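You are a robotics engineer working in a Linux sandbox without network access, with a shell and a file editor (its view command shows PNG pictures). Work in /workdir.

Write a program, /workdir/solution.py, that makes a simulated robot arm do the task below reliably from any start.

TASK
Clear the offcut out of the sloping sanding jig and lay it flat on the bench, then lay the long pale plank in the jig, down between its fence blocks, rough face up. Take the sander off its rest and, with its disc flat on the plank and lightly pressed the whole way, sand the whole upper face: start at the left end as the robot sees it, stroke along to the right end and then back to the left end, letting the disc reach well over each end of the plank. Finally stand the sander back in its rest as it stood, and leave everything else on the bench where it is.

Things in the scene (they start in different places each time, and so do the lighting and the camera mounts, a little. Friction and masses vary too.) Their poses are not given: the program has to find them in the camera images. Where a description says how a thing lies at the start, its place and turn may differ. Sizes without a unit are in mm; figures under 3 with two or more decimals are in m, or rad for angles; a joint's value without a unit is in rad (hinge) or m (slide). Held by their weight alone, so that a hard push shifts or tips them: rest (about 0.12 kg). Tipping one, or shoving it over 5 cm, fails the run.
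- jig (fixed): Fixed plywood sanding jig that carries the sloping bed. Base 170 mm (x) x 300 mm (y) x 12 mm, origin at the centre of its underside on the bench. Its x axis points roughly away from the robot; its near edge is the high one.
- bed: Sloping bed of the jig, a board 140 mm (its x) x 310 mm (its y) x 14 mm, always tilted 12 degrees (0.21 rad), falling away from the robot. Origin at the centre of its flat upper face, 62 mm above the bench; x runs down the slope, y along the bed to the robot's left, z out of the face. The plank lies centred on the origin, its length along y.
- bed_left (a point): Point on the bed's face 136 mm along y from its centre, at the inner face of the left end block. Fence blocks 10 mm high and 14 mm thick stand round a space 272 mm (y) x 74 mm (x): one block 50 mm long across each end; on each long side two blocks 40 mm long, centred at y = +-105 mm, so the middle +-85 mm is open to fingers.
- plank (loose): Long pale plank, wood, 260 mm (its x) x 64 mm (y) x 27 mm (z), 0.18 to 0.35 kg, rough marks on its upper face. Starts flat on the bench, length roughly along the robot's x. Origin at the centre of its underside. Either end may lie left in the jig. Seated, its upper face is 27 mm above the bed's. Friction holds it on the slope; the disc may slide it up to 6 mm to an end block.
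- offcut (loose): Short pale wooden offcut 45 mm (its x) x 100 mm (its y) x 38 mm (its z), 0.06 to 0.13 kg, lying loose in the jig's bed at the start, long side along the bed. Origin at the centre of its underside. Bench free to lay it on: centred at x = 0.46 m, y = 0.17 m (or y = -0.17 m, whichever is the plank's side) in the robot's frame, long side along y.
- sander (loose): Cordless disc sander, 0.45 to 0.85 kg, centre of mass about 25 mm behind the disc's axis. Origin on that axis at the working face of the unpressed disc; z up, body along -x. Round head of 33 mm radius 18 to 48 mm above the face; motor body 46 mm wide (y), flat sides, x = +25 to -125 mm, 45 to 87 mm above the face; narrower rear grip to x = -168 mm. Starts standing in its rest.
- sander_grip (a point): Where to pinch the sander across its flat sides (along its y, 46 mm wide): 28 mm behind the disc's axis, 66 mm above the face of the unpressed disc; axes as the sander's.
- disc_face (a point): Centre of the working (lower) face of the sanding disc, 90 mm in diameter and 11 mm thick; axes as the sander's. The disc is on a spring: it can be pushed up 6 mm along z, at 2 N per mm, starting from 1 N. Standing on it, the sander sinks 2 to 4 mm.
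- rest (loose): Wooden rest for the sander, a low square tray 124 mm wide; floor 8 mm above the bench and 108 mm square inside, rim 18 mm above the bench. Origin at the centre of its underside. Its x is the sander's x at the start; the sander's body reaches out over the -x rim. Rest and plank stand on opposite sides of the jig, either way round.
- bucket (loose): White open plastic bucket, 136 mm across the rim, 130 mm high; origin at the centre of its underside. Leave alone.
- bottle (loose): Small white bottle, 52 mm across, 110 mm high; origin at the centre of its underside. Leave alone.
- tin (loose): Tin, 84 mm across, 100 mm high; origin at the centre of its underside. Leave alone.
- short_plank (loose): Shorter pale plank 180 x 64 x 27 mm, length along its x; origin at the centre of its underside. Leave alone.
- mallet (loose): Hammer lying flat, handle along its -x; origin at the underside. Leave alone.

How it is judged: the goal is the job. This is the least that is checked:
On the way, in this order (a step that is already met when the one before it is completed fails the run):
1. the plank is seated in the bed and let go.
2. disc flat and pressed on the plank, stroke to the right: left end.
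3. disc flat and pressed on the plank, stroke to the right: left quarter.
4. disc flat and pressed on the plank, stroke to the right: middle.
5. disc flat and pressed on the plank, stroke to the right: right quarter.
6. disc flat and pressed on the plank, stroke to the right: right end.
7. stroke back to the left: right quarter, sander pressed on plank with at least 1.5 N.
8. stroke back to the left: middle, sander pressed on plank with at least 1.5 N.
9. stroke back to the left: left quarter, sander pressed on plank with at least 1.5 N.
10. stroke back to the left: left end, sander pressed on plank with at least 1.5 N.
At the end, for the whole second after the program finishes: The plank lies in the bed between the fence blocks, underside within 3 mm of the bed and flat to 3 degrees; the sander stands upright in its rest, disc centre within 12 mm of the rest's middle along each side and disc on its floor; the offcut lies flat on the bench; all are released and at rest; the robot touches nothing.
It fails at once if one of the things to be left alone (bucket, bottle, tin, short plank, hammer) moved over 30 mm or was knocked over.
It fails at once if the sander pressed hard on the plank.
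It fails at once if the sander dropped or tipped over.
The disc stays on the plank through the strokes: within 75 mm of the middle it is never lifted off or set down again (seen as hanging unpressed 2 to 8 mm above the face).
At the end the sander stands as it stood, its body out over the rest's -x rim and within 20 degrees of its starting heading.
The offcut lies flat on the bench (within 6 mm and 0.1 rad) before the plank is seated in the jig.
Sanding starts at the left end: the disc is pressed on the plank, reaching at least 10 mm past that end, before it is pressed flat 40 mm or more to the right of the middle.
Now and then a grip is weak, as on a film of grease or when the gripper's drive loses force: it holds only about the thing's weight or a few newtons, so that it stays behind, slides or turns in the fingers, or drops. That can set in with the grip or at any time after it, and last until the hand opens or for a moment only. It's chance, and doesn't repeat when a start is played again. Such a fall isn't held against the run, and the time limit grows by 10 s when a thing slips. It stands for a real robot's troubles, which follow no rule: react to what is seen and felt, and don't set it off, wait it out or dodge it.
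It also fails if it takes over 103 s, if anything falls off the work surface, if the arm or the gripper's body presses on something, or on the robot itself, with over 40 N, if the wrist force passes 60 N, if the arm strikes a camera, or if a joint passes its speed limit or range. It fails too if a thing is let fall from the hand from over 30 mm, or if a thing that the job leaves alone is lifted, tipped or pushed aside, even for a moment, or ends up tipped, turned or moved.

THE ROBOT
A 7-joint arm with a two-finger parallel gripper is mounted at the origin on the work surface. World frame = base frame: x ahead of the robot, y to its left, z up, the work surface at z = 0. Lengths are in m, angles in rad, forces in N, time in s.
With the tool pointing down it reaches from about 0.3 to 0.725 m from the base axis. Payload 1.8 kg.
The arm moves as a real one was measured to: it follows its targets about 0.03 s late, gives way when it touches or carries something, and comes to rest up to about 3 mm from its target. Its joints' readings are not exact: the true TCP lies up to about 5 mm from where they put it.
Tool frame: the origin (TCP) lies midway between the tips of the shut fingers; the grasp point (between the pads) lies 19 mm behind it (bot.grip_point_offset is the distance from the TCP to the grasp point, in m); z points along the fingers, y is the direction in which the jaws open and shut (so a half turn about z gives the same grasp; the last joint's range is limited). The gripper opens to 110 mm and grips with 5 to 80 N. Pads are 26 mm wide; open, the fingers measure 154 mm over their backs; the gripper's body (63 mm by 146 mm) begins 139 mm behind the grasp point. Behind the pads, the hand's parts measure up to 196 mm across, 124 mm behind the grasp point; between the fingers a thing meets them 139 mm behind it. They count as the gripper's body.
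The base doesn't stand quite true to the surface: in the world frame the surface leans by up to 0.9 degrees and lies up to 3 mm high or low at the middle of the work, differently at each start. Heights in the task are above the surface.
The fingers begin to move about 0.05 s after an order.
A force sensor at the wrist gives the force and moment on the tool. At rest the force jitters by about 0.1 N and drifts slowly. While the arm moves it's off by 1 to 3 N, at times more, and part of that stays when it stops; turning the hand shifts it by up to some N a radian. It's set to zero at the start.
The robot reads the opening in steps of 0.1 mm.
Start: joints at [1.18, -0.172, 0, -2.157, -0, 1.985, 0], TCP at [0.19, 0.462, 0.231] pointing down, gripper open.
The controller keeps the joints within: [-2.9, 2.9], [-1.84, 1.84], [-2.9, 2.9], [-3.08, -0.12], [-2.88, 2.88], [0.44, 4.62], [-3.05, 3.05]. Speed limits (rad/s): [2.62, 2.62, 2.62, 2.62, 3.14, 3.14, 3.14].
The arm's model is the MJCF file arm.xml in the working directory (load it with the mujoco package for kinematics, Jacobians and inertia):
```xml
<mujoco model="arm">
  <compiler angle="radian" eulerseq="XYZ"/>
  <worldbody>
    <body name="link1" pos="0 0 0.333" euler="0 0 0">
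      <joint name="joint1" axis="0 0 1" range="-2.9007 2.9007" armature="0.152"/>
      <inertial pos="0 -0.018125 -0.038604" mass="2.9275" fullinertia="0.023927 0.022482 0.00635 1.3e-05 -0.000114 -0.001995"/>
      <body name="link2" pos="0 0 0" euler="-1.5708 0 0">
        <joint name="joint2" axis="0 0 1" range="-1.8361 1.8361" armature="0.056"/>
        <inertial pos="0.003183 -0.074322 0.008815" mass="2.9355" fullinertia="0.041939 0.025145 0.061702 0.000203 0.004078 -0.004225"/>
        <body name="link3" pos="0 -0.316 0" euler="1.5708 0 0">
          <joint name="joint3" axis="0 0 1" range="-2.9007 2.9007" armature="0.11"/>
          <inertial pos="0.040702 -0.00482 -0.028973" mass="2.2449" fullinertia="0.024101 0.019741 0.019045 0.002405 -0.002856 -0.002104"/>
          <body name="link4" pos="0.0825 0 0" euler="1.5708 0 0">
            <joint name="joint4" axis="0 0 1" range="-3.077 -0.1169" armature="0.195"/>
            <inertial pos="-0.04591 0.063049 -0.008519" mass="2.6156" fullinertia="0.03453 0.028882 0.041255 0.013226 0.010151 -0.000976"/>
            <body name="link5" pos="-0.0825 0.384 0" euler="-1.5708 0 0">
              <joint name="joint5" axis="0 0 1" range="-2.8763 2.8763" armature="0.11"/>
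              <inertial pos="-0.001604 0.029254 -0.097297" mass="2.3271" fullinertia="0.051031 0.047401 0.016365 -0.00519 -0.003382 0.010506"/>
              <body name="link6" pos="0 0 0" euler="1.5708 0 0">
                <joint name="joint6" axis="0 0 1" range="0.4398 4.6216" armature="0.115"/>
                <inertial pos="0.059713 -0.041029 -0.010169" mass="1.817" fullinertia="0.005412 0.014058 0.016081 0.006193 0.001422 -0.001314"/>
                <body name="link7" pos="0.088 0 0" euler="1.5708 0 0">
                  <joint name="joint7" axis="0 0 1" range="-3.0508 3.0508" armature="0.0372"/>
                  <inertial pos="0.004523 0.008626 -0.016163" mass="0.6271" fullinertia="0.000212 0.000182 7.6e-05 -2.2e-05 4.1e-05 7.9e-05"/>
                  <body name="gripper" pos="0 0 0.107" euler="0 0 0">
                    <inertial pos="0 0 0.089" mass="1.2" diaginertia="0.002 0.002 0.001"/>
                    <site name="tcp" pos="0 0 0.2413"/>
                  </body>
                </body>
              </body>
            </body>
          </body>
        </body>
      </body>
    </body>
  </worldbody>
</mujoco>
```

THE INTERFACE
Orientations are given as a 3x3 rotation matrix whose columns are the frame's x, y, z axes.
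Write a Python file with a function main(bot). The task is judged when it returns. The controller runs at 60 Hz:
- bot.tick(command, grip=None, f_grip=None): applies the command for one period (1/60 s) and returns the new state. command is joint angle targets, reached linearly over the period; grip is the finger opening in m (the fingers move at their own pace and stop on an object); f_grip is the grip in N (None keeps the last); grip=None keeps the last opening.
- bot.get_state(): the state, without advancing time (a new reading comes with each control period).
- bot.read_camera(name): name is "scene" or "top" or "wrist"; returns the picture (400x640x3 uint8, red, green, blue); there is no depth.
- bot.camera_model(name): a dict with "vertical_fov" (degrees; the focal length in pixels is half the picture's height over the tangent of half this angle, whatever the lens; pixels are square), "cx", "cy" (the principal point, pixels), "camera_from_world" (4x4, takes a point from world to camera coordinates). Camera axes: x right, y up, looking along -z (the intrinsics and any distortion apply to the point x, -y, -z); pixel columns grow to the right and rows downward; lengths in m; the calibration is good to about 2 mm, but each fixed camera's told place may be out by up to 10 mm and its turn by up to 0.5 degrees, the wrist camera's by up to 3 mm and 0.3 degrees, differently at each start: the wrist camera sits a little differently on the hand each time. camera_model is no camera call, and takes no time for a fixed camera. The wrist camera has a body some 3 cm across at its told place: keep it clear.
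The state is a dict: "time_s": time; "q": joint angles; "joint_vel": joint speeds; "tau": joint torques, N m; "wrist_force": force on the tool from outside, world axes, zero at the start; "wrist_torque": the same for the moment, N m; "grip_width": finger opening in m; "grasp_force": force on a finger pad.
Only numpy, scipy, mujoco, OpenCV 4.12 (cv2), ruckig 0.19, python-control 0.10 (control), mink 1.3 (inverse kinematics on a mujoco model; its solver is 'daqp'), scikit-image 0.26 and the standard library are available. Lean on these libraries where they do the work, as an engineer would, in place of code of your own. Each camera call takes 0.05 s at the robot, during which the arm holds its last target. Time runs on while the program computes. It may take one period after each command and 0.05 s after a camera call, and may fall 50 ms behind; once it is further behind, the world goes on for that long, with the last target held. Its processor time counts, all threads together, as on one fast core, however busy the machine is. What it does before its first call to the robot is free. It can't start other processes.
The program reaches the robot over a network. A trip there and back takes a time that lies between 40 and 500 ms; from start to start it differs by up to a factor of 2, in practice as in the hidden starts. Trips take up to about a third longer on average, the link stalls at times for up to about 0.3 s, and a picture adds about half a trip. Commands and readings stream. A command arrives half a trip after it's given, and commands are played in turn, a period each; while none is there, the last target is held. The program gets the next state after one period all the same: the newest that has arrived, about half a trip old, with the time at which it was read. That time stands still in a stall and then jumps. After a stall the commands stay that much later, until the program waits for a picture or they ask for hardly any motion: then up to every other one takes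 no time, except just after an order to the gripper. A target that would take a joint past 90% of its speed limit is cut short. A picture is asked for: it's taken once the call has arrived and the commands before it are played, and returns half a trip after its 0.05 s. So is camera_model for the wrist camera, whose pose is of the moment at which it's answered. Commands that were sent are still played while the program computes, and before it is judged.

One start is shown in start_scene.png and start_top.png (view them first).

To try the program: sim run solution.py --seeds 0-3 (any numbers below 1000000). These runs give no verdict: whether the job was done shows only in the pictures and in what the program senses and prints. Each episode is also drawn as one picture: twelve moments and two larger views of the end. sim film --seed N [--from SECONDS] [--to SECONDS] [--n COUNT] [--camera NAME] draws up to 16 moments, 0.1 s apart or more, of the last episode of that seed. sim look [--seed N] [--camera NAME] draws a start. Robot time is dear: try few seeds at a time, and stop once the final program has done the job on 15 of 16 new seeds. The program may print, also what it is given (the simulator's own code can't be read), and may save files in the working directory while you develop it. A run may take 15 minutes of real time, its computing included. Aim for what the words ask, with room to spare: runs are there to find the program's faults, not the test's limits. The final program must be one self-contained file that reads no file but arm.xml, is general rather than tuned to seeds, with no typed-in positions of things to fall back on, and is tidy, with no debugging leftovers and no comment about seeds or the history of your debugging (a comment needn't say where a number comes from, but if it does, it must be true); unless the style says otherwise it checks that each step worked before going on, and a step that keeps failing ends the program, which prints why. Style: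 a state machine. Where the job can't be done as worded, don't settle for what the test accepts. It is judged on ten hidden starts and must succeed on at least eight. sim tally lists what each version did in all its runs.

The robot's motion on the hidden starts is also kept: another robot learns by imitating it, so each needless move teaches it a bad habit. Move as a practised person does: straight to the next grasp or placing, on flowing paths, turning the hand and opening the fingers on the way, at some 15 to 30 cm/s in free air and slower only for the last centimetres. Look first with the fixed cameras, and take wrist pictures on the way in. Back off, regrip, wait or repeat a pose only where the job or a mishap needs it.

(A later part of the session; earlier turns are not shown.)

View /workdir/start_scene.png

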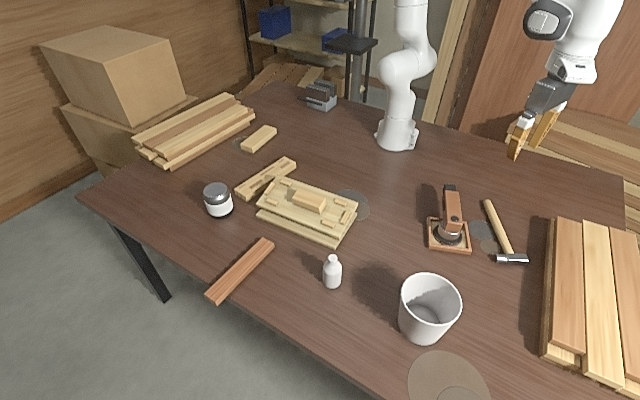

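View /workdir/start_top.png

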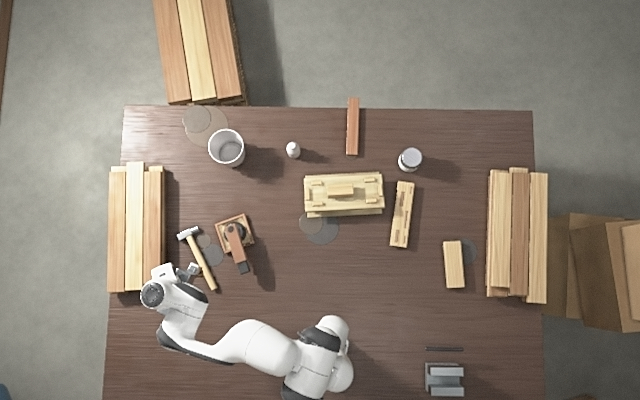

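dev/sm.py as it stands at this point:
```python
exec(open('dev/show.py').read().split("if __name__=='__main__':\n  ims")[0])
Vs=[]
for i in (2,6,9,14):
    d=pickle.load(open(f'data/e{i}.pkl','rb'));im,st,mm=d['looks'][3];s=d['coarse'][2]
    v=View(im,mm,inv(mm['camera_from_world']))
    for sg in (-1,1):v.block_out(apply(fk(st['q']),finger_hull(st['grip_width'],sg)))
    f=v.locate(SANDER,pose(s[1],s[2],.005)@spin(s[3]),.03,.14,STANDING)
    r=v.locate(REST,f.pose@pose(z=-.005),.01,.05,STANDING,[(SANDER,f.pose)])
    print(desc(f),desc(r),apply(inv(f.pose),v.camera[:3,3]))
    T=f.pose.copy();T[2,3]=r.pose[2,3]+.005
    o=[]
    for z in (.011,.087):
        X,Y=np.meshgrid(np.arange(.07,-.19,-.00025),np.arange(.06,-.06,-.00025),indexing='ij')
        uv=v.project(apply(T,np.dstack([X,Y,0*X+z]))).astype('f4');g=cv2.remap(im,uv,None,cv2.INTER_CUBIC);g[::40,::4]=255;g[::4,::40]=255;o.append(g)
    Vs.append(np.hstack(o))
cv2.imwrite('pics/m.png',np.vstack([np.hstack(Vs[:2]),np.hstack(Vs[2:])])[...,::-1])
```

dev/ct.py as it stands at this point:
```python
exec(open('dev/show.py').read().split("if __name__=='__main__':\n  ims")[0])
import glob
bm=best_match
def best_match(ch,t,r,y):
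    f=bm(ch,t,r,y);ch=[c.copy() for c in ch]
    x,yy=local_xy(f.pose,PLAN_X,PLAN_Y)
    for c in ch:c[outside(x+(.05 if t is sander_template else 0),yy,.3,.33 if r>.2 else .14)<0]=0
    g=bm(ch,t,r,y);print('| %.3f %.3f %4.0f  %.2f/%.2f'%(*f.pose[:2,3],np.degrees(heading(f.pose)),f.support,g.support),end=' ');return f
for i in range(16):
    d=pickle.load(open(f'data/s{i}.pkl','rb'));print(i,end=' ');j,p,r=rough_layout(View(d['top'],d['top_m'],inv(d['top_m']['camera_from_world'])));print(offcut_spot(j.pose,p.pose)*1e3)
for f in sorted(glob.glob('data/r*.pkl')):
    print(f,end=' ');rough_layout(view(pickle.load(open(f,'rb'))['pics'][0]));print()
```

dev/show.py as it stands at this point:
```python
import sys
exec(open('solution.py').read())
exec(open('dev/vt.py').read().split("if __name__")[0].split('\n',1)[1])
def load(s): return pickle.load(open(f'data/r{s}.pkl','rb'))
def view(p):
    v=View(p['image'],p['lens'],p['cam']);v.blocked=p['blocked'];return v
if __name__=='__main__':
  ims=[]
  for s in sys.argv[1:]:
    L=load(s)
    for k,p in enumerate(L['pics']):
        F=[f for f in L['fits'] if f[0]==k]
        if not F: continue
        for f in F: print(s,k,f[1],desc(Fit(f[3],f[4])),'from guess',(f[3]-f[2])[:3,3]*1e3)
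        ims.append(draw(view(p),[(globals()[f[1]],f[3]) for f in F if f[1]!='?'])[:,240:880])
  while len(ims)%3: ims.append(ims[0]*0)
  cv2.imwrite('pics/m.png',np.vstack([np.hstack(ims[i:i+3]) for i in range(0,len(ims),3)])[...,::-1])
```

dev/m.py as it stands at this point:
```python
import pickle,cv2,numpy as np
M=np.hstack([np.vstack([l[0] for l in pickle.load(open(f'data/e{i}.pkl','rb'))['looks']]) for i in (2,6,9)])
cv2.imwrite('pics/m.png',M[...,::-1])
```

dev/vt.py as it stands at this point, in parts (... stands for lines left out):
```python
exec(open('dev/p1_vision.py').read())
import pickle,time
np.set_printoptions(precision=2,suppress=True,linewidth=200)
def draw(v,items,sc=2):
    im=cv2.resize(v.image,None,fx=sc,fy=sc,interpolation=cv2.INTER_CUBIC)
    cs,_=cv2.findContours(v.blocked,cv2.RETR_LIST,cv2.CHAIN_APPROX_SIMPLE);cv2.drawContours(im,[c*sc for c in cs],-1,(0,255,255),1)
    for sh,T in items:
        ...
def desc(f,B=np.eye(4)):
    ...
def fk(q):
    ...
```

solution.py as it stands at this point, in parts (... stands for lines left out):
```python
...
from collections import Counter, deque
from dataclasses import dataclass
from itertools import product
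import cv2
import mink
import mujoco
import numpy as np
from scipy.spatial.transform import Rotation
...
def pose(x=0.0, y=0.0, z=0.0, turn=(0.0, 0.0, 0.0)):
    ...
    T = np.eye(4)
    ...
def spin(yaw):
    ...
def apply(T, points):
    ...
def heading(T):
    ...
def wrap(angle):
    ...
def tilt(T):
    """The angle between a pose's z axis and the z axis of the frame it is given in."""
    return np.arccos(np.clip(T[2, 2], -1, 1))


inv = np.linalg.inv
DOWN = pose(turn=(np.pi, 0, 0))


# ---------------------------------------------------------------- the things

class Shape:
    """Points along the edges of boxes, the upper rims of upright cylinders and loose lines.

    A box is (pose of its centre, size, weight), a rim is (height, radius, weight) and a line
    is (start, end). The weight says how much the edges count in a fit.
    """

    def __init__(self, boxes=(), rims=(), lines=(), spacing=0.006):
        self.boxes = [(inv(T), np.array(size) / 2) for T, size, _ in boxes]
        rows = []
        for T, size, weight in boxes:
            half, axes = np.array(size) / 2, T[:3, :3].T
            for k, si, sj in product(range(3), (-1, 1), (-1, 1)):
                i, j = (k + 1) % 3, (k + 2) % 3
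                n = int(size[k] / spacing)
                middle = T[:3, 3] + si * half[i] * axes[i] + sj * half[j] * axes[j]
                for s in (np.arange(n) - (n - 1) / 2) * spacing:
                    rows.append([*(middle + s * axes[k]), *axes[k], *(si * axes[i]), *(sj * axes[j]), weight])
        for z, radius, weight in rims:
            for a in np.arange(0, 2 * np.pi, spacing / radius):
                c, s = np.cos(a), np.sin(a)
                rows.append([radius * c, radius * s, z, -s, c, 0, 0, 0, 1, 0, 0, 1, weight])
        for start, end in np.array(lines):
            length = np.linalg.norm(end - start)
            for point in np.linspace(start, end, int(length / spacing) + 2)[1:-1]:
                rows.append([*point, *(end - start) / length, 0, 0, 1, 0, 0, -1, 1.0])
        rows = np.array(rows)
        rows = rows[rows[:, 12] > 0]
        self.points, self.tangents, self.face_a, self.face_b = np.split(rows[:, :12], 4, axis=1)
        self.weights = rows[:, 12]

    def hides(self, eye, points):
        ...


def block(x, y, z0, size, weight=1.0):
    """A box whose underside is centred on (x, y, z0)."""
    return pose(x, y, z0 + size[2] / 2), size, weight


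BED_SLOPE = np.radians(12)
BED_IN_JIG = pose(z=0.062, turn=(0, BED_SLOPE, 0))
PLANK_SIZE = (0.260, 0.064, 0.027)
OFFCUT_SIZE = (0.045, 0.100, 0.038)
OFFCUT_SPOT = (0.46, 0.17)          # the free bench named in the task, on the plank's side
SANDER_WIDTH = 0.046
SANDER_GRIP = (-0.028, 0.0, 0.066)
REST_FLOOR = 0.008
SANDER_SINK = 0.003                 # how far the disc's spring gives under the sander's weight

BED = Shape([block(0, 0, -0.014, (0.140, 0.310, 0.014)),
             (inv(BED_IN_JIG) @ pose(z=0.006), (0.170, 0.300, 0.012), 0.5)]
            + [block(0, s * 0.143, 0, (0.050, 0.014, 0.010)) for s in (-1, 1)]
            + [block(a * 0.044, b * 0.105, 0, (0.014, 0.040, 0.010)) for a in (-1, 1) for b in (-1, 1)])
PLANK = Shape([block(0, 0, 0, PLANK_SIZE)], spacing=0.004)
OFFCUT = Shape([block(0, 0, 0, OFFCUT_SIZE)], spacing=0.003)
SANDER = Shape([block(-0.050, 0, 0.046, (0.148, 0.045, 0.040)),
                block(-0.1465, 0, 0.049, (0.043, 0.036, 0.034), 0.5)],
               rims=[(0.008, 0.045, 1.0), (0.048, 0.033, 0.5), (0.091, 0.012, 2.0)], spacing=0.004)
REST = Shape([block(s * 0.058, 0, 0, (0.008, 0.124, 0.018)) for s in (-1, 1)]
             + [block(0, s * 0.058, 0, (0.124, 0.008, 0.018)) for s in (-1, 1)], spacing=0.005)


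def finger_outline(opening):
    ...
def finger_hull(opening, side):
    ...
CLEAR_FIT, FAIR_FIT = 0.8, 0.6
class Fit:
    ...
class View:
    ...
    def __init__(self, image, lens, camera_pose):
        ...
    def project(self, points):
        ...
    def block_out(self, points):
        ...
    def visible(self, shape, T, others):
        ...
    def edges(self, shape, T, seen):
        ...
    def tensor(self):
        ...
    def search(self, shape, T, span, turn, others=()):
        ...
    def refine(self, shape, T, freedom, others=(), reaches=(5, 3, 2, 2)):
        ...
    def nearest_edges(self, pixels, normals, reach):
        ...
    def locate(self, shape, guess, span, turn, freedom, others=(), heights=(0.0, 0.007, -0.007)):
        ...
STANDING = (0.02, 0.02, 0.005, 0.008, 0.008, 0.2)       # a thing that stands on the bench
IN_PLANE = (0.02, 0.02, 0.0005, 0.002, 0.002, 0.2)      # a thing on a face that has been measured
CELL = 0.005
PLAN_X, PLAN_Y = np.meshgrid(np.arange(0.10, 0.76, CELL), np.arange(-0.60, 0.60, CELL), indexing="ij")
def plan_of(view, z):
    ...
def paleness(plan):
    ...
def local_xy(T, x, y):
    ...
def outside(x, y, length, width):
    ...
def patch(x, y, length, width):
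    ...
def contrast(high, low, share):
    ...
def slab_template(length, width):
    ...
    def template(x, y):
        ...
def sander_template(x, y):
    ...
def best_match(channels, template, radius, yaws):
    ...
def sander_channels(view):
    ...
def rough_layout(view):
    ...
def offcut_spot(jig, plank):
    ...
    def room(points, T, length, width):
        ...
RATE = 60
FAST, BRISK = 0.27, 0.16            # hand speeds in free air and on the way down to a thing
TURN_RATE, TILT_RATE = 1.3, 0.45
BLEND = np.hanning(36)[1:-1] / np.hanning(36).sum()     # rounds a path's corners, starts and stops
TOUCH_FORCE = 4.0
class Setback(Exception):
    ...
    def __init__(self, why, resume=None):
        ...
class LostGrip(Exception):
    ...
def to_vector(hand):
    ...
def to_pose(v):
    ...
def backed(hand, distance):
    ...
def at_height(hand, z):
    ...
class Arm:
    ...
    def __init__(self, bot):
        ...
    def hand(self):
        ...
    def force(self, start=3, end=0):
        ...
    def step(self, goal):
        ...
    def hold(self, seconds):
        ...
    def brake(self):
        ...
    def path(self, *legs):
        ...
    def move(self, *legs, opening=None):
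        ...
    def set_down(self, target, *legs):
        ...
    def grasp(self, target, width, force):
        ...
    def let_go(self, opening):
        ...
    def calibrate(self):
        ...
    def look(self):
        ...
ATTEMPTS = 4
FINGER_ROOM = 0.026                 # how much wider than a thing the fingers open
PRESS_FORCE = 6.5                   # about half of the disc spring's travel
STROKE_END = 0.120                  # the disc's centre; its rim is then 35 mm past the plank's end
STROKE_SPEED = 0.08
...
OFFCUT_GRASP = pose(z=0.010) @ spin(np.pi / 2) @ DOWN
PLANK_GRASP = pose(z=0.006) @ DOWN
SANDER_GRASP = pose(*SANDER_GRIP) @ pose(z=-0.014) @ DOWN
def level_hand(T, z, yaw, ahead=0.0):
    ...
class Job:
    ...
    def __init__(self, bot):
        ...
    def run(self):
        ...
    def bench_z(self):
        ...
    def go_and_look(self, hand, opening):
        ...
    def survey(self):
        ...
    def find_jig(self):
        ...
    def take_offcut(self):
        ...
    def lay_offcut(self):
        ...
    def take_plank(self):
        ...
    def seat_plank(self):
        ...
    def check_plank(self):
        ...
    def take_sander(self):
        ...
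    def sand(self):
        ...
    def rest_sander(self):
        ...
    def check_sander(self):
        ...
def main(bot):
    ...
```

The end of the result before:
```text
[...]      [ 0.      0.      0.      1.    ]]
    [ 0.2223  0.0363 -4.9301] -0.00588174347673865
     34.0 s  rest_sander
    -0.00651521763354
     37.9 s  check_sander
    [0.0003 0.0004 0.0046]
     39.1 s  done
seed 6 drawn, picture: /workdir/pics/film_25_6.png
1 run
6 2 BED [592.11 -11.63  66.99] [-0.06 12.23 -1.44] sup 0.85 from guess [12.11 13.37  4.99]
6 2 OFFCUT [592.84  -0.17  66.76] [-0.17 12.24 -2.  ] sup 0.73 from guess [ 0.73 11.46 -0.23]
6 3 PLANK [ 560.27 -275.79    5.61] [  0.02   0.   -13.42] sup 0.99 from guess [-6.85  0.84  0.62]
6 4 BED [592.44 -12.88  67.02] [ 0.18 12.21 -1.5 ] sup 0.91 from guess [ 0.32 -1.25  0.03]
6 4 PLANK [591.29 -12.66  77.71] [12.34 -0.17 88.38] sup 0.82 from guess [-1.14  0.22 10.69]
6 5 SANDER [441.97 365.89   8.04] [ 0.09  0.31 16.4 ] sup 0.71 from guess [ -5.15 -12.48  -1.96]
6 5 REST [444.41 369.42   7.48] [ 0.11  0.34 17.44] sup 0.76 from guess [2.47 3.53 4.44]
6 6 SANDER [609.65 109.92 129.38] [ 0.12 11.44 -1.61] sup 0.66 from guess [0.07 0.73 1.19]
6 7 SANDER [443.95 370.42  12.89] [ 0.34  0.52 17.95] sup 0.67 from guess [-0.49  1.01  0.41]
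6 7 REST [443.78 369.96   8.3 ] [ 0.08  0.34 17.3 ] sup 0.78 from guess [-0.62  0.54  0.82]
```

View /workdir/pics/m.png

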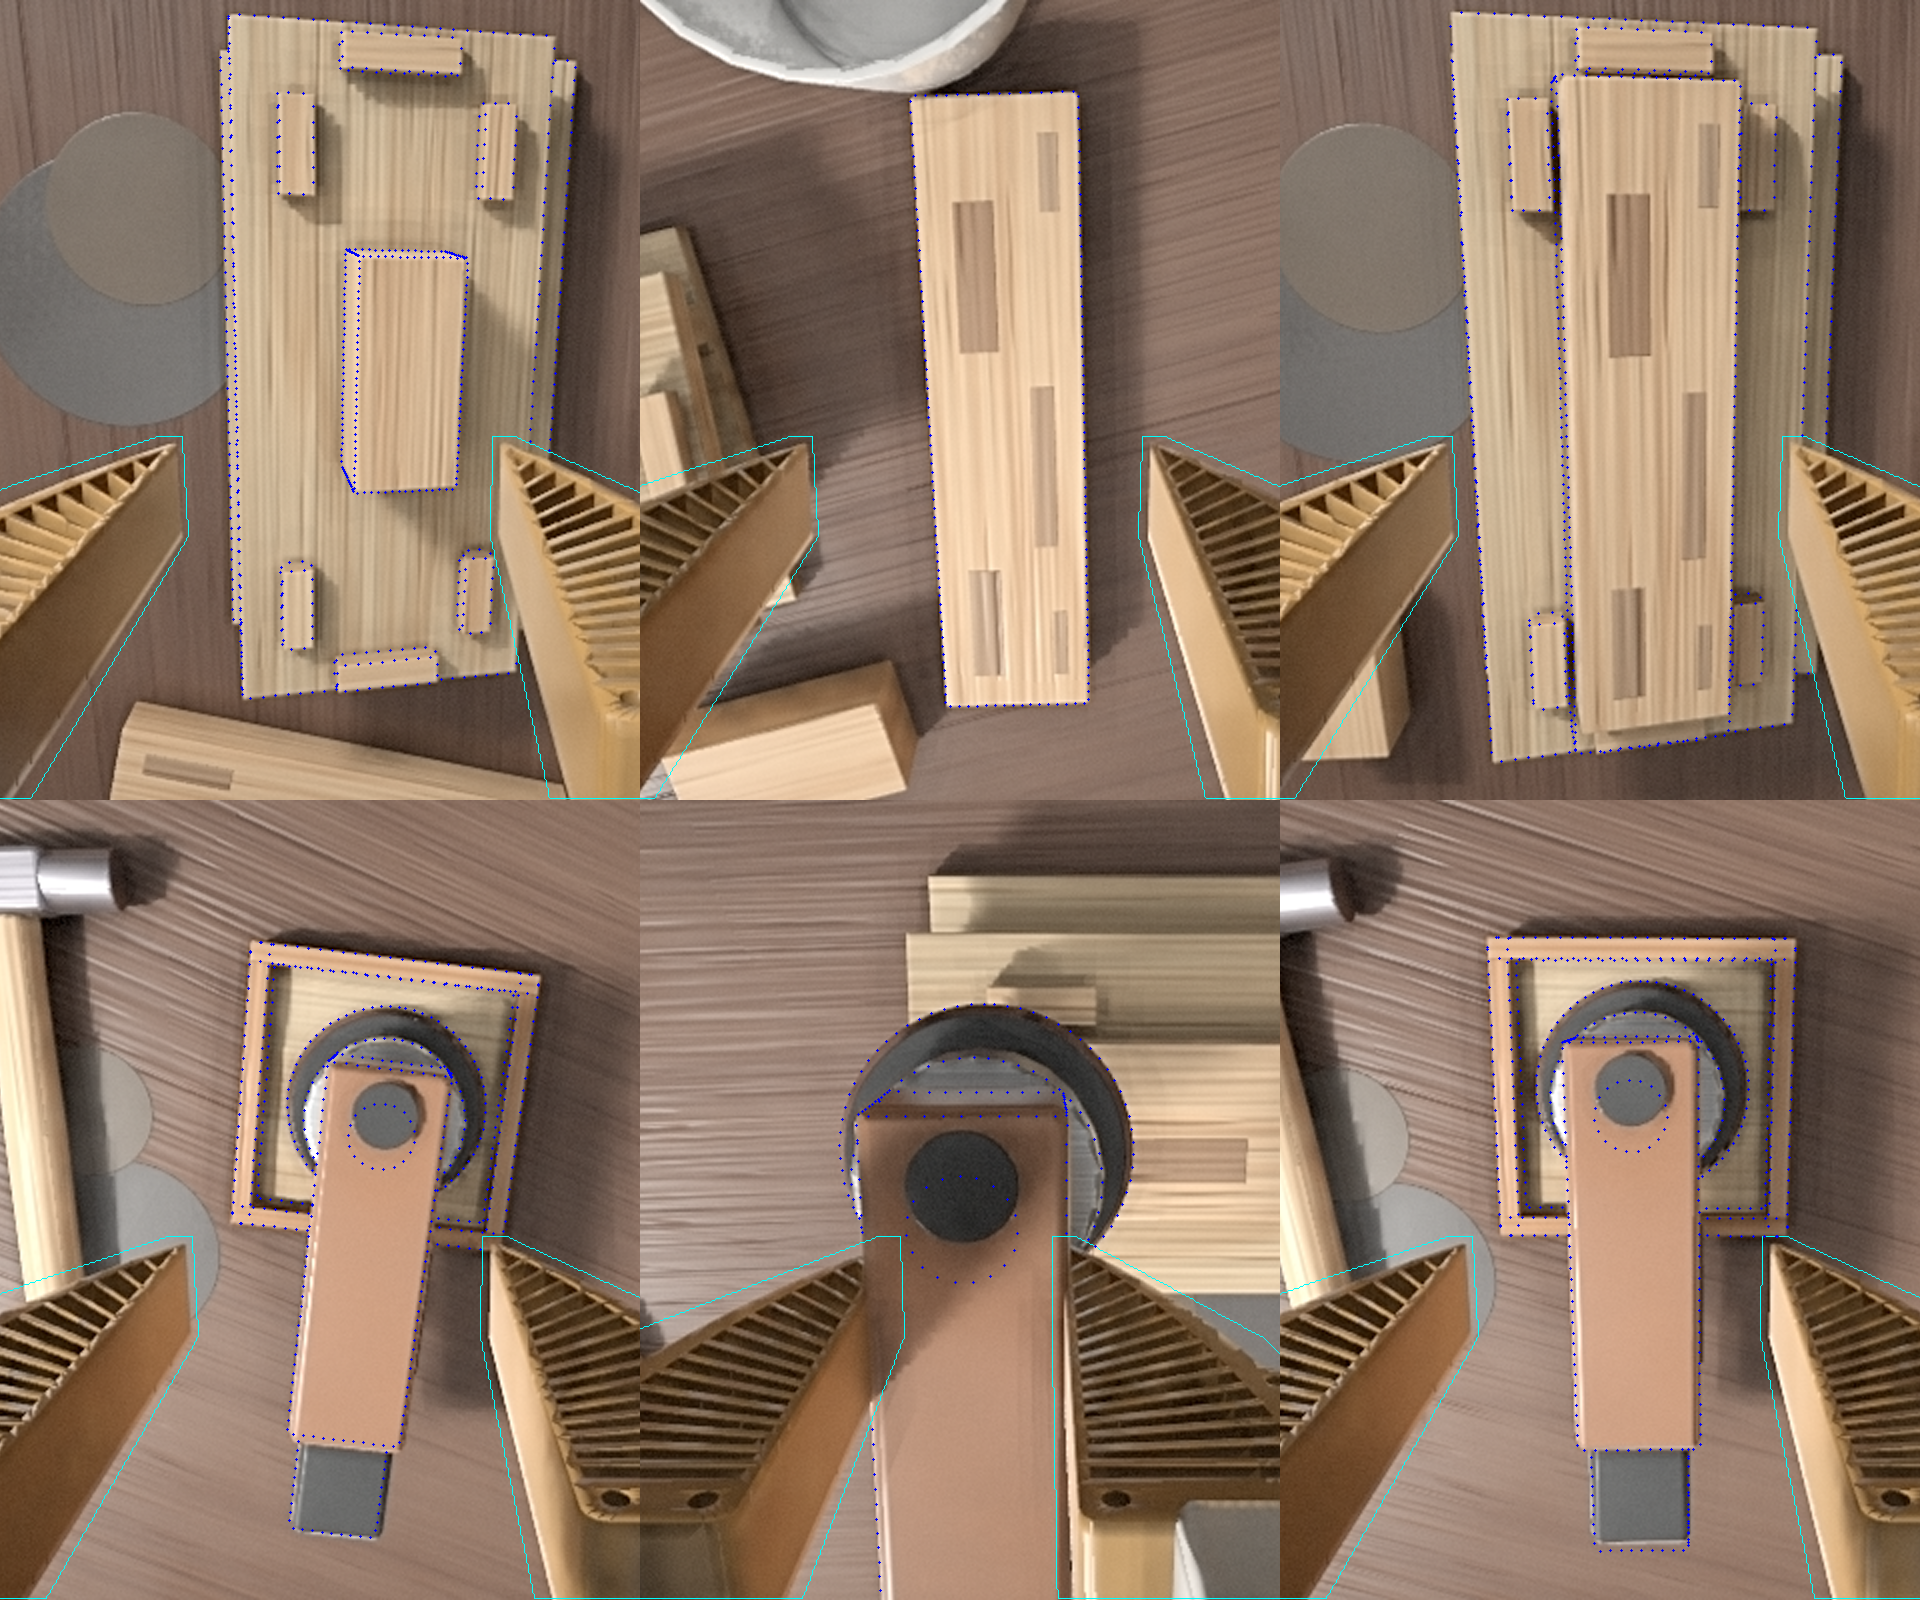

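```bash
cd /workdir; cat > dev/tr.py <<'E'
exec(open('dev/show.py').read().split("if __name__=='__main__':\n  ims")[0])
def plot(series,t,t0,t1,lo,hi,H=260,W=1800,title=''):
    im=np.full((H,W,3),255,np.uint8)
    for s in range(int(t0),int(t1)+1):
        x=int((s-t0)/(t1-t0)*W);cv2.line(im,(x,0),(x,H),(225,225,225));cv2.putText(im,str(s),(x+2,H-4),0,.4,(0,0,0))
    for v in np.linspace(lo,hi,7):
        y=int(H-(v-lo)/(hi-lo)*H);cv2.line(im,(0,y),(W,y),(210,210,210));cv2.putText(im,'%.3g'%v,(2,y-2),0,.4,(0,0,0))
    for s,c in zip(series,[(0,0,255),(0,160,0),(255,0,0),(0,0,0)]):
        cv2.polylines(im,[np.c_[(t-t0)/(t1-t0)*W,H-(np.clip(s,lo,hi)-lo)/(hi-lo)*H].astype(np.int32)],False,c,1,cv2.LINE_AA)
    cv2.putText(im,title,(60,15),0,.5,(0,0,0));im[-1]=0;return im
L=load(sys.argv[1]);T=L['ticks'];t=np.array([s['time_s'] for g,s,o in T]);t0,t1=(float(sys.argv[2]),float(sys.argv[3])) if len(sys.argv)>2 else (0,t[-1])
F=np.array([s['wrist_force'] for g,s,o in T]);M=np.array([s['wrist_torque'] for g,s,o in T]);P=np.array([fk(s['q'])[:3,3] for g,s,o in T]);G=np.array([g for g,s,o in T])
E=np.array([P[i]-G[max(i-11,0),:3] for i in range(len(T))])
cv2.imwrite('pics/t.png',np.vstack([plot(F.T,t,t0,t1,-12,12,360,title='F xyz=rgb'),plot(M.T,t,t0,t1,-1.5,1.5,title='M'),plot([P[:,2]*1e3,G[:,2]*1e3],t,t0,t1,0,240,title='z'),plot(E.T*1e3,t,t0,t1,-9,9,title='err'),
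 plot([[s['grip_width']*1e3 for g,s,o in T],[s['grasp_force'] for g,s,o in T]],t,t0,t1,0,120,title='width, grasp force')]))
E
python dev/tr.py 2
cat > dev/pm.py <<'E'
exec(open('dev/show.py').read().split("if __name__=='__main__':\n  ims")[0])
o=[]
for s in (2,6):
    L=load(s);f=[f for f in L['fits'] if f[1]=='PLANK'][0];v=view(L['pics'][f[0]])
    Y,X=np.meshgrid(np.arange(.04,-.04,-.0002),np.arange(-.14,.14,.0002),indexing='ij')
    g=cv2.remap(v.image,v.project(apply(f[3],np.dstack([X,Y,0*X+.027]))).astype('f4'),None,cv2.INTER_CUBIC);g[::50,::4]=0;g[::4,::50]=0;o.append(g)
cv2.imwrite('pics/m.png',np.vstack(o)[...,::-1])
E
python dev/pm.py
```

View /workdir/pics/t.png

View /workdir/pics/m.png

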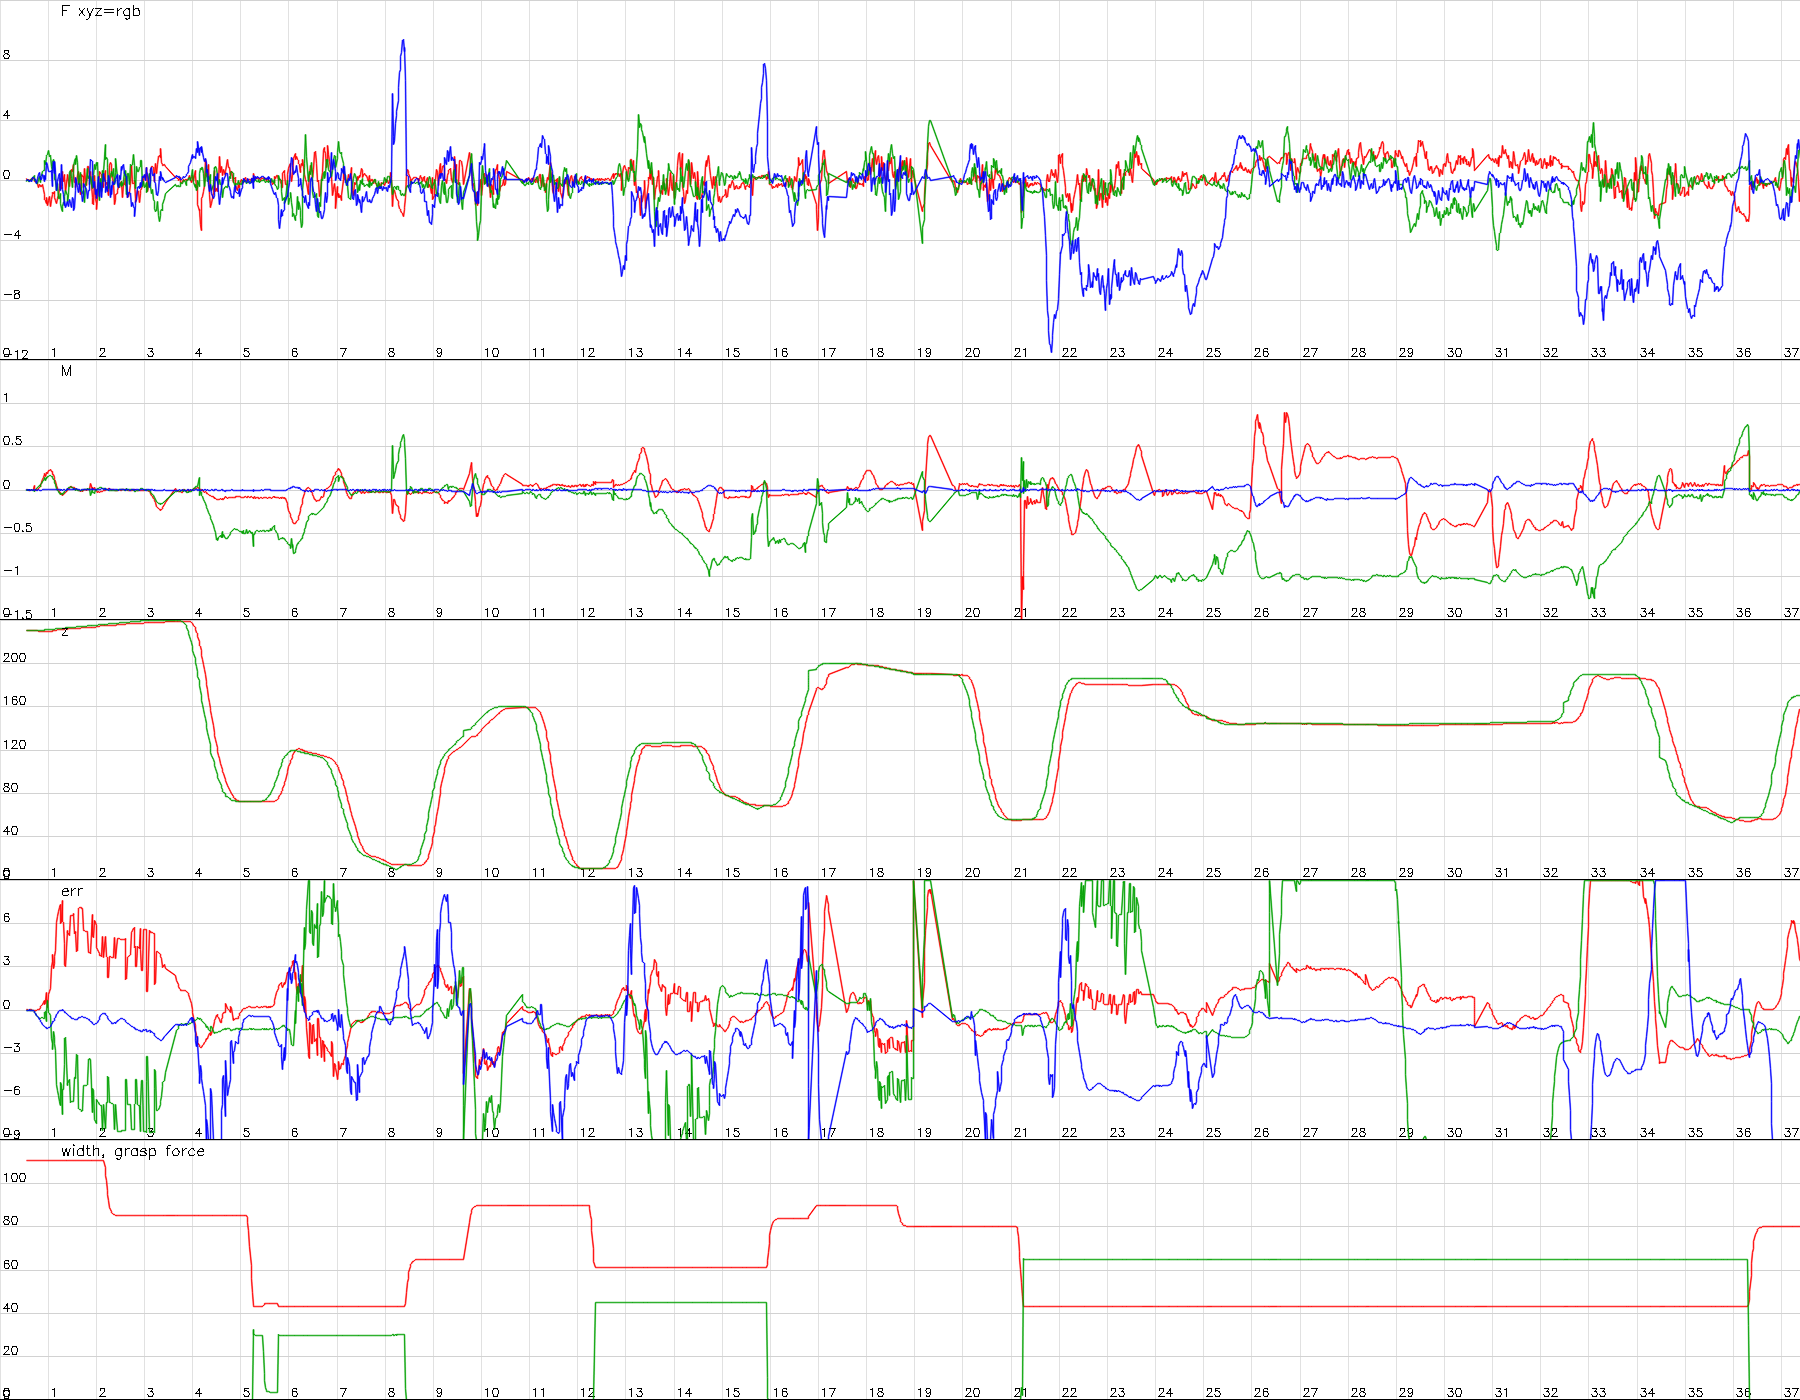

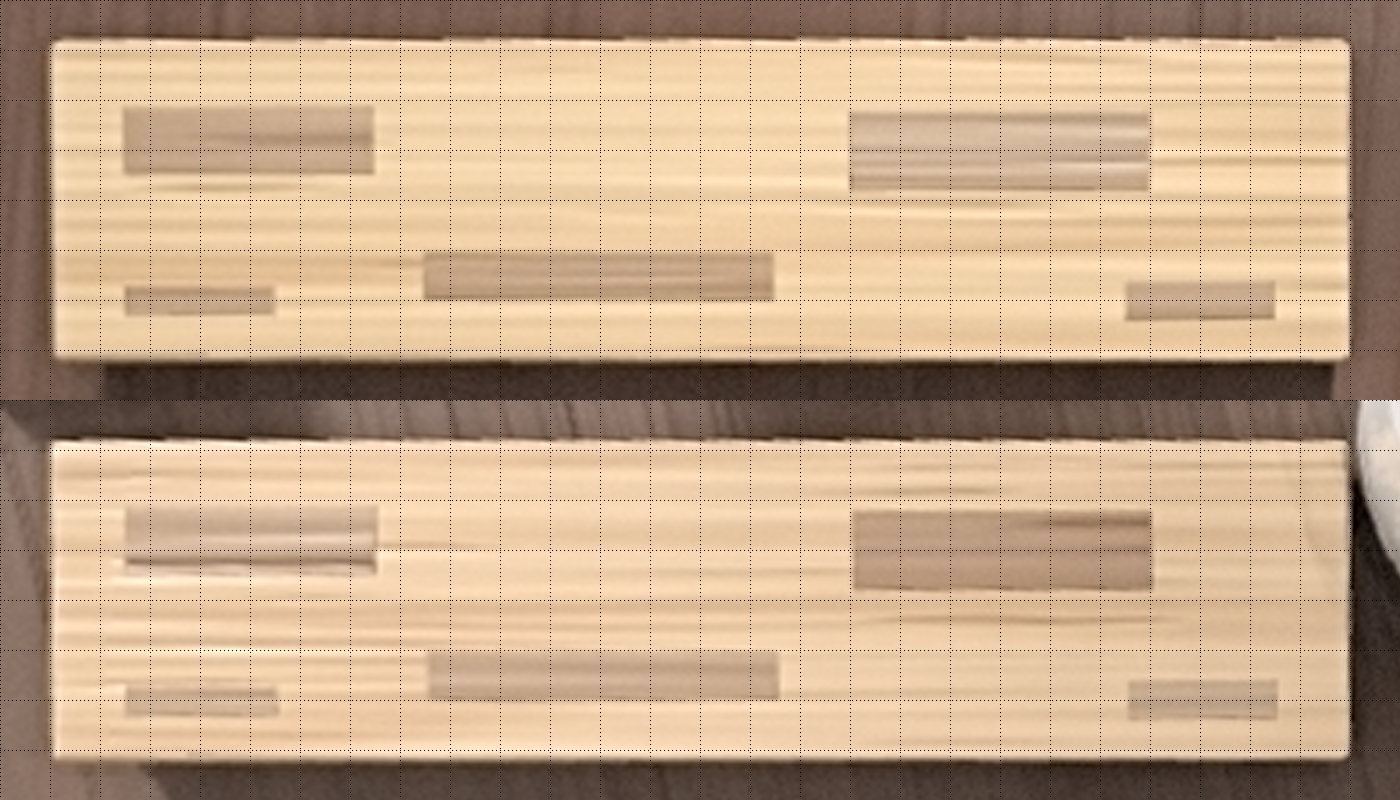

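```bash
cd /workdir; python - <<'E'
s=open('dev/p1_vision.py').read()
s=s.replace("a rim is (height, radius, weight)","a rim is (x, height, radius, weight)")
s=s.replace("for z, radius, weight in rims","for x, z, radius, weight in rims").replace("[radius * c, radius * s, z,","[x + radius * c, radius * s, z,")
s=s.replace("rims=[(0.008, 0.045, 1.0), (0.048, 0.033, 0.5), (0.091, 0.012, 2.0)]","rims=[(0, 0.008, 0.045, 1.0), (0, 0.048, 0.033, 0.5), (0.010, 0.091, 0.012, 2.0)]")
s=s.replace("block(-0.050, 0, 0.046, (0.148, 0.045, 0.040))","block(-0.050, 0, 0.048, (0.148, 0.045, 0.038))")
s=s.replace('''PLANK = Shape([block(0, 0, 0, PLANK_SIZE)], spacing=0.004)''','''ROUGH_MARKS = [(-0.090, 0.012, 0.050, 0.014), (0.060, 0.010, 0.060, 0.016), (-0.020, -0.015, 0.070, 0.010),
               (-0.100, -0.020, 0.030, 0.006), (0.100, -0.020, 0.030, 0.008)]      # x, y, length, width
PLANK = Shape([block(0, 0, 0, PLANK_SIZE)], spacing=0.004,
              lines=[side for mark in ROUGH_MARKS for side in rectangle(*mark, PLANK_SIZE[2])])''')
s=s.replace('''BED_SLOPE =''','''def rectangle(x, y, length, width, z):
    """The four sides of a level rectangle."""
    corners = [(x + a * length / 2, y + b * width / 2, z) for a, b in ((1, 1), (-1, 1), (-1, -1), (1, -1))]
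    return list(zip(corners, corners[1:] + corners[:1]))


BED_SLOPE =''',1)
open('dev/p1_vision.py','w').write(s)
E
cat dev/p[1-4]_*.py > solution.py
cat > dev/sm.py <<'E'
exec(open('dev/show.py').read().split("if __name__=='__main__':\n  ims")[0])
import glob
items=[]
for i in (2,6,9,14):
    d=pickle.load(open(f'data/e{i}.pkl','rb'));im,st,mm=d['looks'][3];s=d['coarse'][2]
    v=View(im,mm,inv(mm['camera_from_world']))
    for sg in (-1,1):v.block_out(apply(fk(st['q']),finger_hull(st['grip_width'],sg)))
    items.append((v,pose(s[1],s[2],.005)@spin(s[3]),0))
for f in sorted(glob.glob('data/r*.pkl')):
    L=pickle.load(open(f,'rb'))
    for k,n,g,T,su in L['fits']:
        if n=='SANDER':items.append((view(L['pics'][k]),g,g[2,3]>.06))
        if n=='PLANK':print('plank',desc(view(L['pics'][k]).locate(PLANK,g,.028,.1,STANDING)))
    for p in L['pics']:
        if 'state' in p:
            nx=[s for g,s,o in L['ticks'][p['n']:p['n']+4]]
            print('   t %.2f vel %.3f'%(p['state']['time_s'],abs(p['state']['joint_vel']).max()),'later',(fk(nx[-1]['q'])-p['hand'])[:3,3]*1e3 if nx else '', 'cmd',(p['hand'][:3,3]-L['ticks'][p['n']-1][0][:3])*1e3)
P=SANDER.points;r=np.hypot(P[:,0],P[:,1]);top=(abs(P[:,2]-P[(P[:,0]<-.05)&(P[:,0]>-.1),2].max())<1e-4)
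G={'disc':abs(r-.045)+abs(P[:,2]-.008)<1e-5,'head':abs(r-.033)<1e-6,'knob':P[:,2]>.089,'sides':top&(abs(SANDER.tangents[:,0])>.9),'front':top&(P[:,0]>0)&(abs(SANDER.tangents[:,1])>.9),'rear':top&(P[:,0]<0)&(abs(SANDER.tangents[:,1])>.9),'gside':(P[:,0]<-.126)&(abs(SANDER.tangents[:,0])>.9),'grear':(P[:,0]<-.16)&(abs(SANDER.tangents[:,1])>.9)}
print(list(G))
ims=[]
for v,g,held in items:
    f=v.locate(SANDER,g,.006,0,(.01,.003,.01,.01,.1,.01)) if held else v.locate(SANDER,g,.03,.2,STANDING)
    rr=v.locate(REST,f.pose@pose(z=-.005),.01,.05,STANDING,[(SANDER,f.pose)])
    seen=v.visible(SANDER,f.pose,());px,n=v.edges(SANDER,f.pose,seen);o,s=v.nearest_edges(px,n,3)
    out=v.project(apply(f.pose,P[seen]+1e-3*np.cross(SANDER.tangents[seen],(0,0,1))))-px
    c=np.where(G['knob'][seen,None],(.01,0,0),np.where((G['disc']|G['head'])[seen,None],0,(-.05,0,0)))
    sg=np.sign(((P[seen]-c)*np.cross(SANDER.tangents[seen],(0,0,1))).sum(1));mm=o/((out*n).sum(1)+1e-9)*sg
    print(int(held),desc(f),'dz %.1f'%((f.pose-rr.pose)[2,3]*1e3),np.array([np.median(mm[m[seen]]) if m[seen].any() else 0 for m in G.values()]))
    ims.append(draw(v,[(SANDER,f.pose)])[100:780,400:800])
cv2.imwrite('pics/m.png',np.vstack([np.hstack(ims[:5]),np.hstack(ims[5:10])])[...,::-1])
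E
python dev/sm.py
```

View /workdir/pics/m.png

```text
plank [500.46 302.75   4.92] [ 0.06 -0.14  4.48] sup 1.00
plank [578.35 -49.79  56.91] [-11.77   0.69 -96.27] sup 0.92
   t 3.63 vel 0.006 later [-0.01 -0.36 -0.05] cmd [ 1.36 -0.49 -1.01]
   t 10.82 vel 0.001 later [ 0.02  0.02 -0.  ] cmd [-0.17  0.21 -0.93]
   t 17.57 vel 0.030 later [ 0.68 -0.07  0.89] cmd [-0.1   0.64 -3.97]
   t 19.71 vel 0.019 later [-1.38 -2.33 -0.01] cmd [ 0.65  1.99 -0.78]
   t 23.94 vel 0.004 later [-0.03  0.34  0.01] cmd [ 0.5  -1.8  -5.25]
   t 37.86 vel 0.002 later  cmd [ 0.25  0.45 -0.64]
plank [ 560.38 -275.86    5.55] [  0.03   0.11 -13.38] sup 0.96
plank [592.21 -11.47  66.17] [12.61 -0.28 88.42] sup 0.83
   t 3.83 vel 0.008 later [ 0.01 -0.3   0.02] cmd [ 1.4  -0.56 -1.04]
   t 11.46 vel 0.001 later [ 0.   -0.04  0.02] cmd [ 0.32  0.01 -0.59]
   t 18.93 vel 0.001 later [0.03 0.   0.03] cmd [ 0.18 -0.61 -0.79]
   t 21.36 vel 0.010 later [-0.62  0.66 -0.01] cmd [ 0.67 -0.88 -1.02]
   t 25.43 vel 0.011 later [ 0.07 -0.38  0.  ] cmd [ 0.29  0.97 -4.14]
   t 39.11 vel 0.001 later  cmd [-0.35 -0.53 -0.77]
['disc', 'head', 'knob', 'sides', 'front', 'rear', 'gside', 'grear']
0 [ 501.71 -289.25    3.86] [ 0.23  0.08 -5.79] sup 0.70 dz 4.0 [-0.52 -0.12 -0.12  0.08  0.35 -0.23  0.61 -2.69]
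0 [441.07 363.73  13.02] [ 0.2  -0.1  16.97] sup 0.77 dz 3.5 [-0.23  0.22 -0.25  0.42  0.14  0.26  0.47 -1.33]
0 [469.68 334.43   4.64] [-0.03 -0.24 26.75] sup 0.82 dz 2.6 [-0.2  -0.05 -0.15  0.35  2.19 -0.14  0.03 -1.29]
0 [523.97 358.29   4.79] [ 0.02 -0.11 -6.15] sup 0.73 dz 3.8 [-0.21 -0.47 -0.12  0.26  0.62 -0.3  -0.62 -0.18]
0 [ 506.84 -280.94    1.87] [ 0.32 -0.43 -5.82] sup 0.73 dz 2.6 [ 0.    0.28 -0.77  0.09  1.73  0.12  0.02 -1.96]
1 [600.3   66.22 121.88] [ 0.15  9.38 -6.7 ] sup 0.74 dz 6.0 [-0.01 -0.   -0.03  0.25  0.4   0.    0.    0.  ]
0 [ 501.28 -281.62    3.26] [ 0.48  0.16 -4.09] sup 0.72 dz 3.9 [-0.25 -0.11  0.28  0.13  0.34  0.06  0.57 -2.81]
0 [441.05 365.7    7.07] [ 0.1  -0.34 16.4 ] sup 0.78 dz -1.4 [ 0.25  0.71 -0.01 -0.14  0.14  2.33  0.23  0.03]
1 [609.69 109.92 129.87] [ 0.23 11.37 -1.67] sup 0.82 dz 2.9 [-0.18  0.17  0.08  0.08 -0.21  0.    0.    0.  ]
0 [444.03 370.39  13.33] [ 0.38  0.27 17.84] sup 0.77 dz 5.5 [-0.31 -0.09 -0.03  0.18  1.71 -0.3   0.62 -2.34]
```

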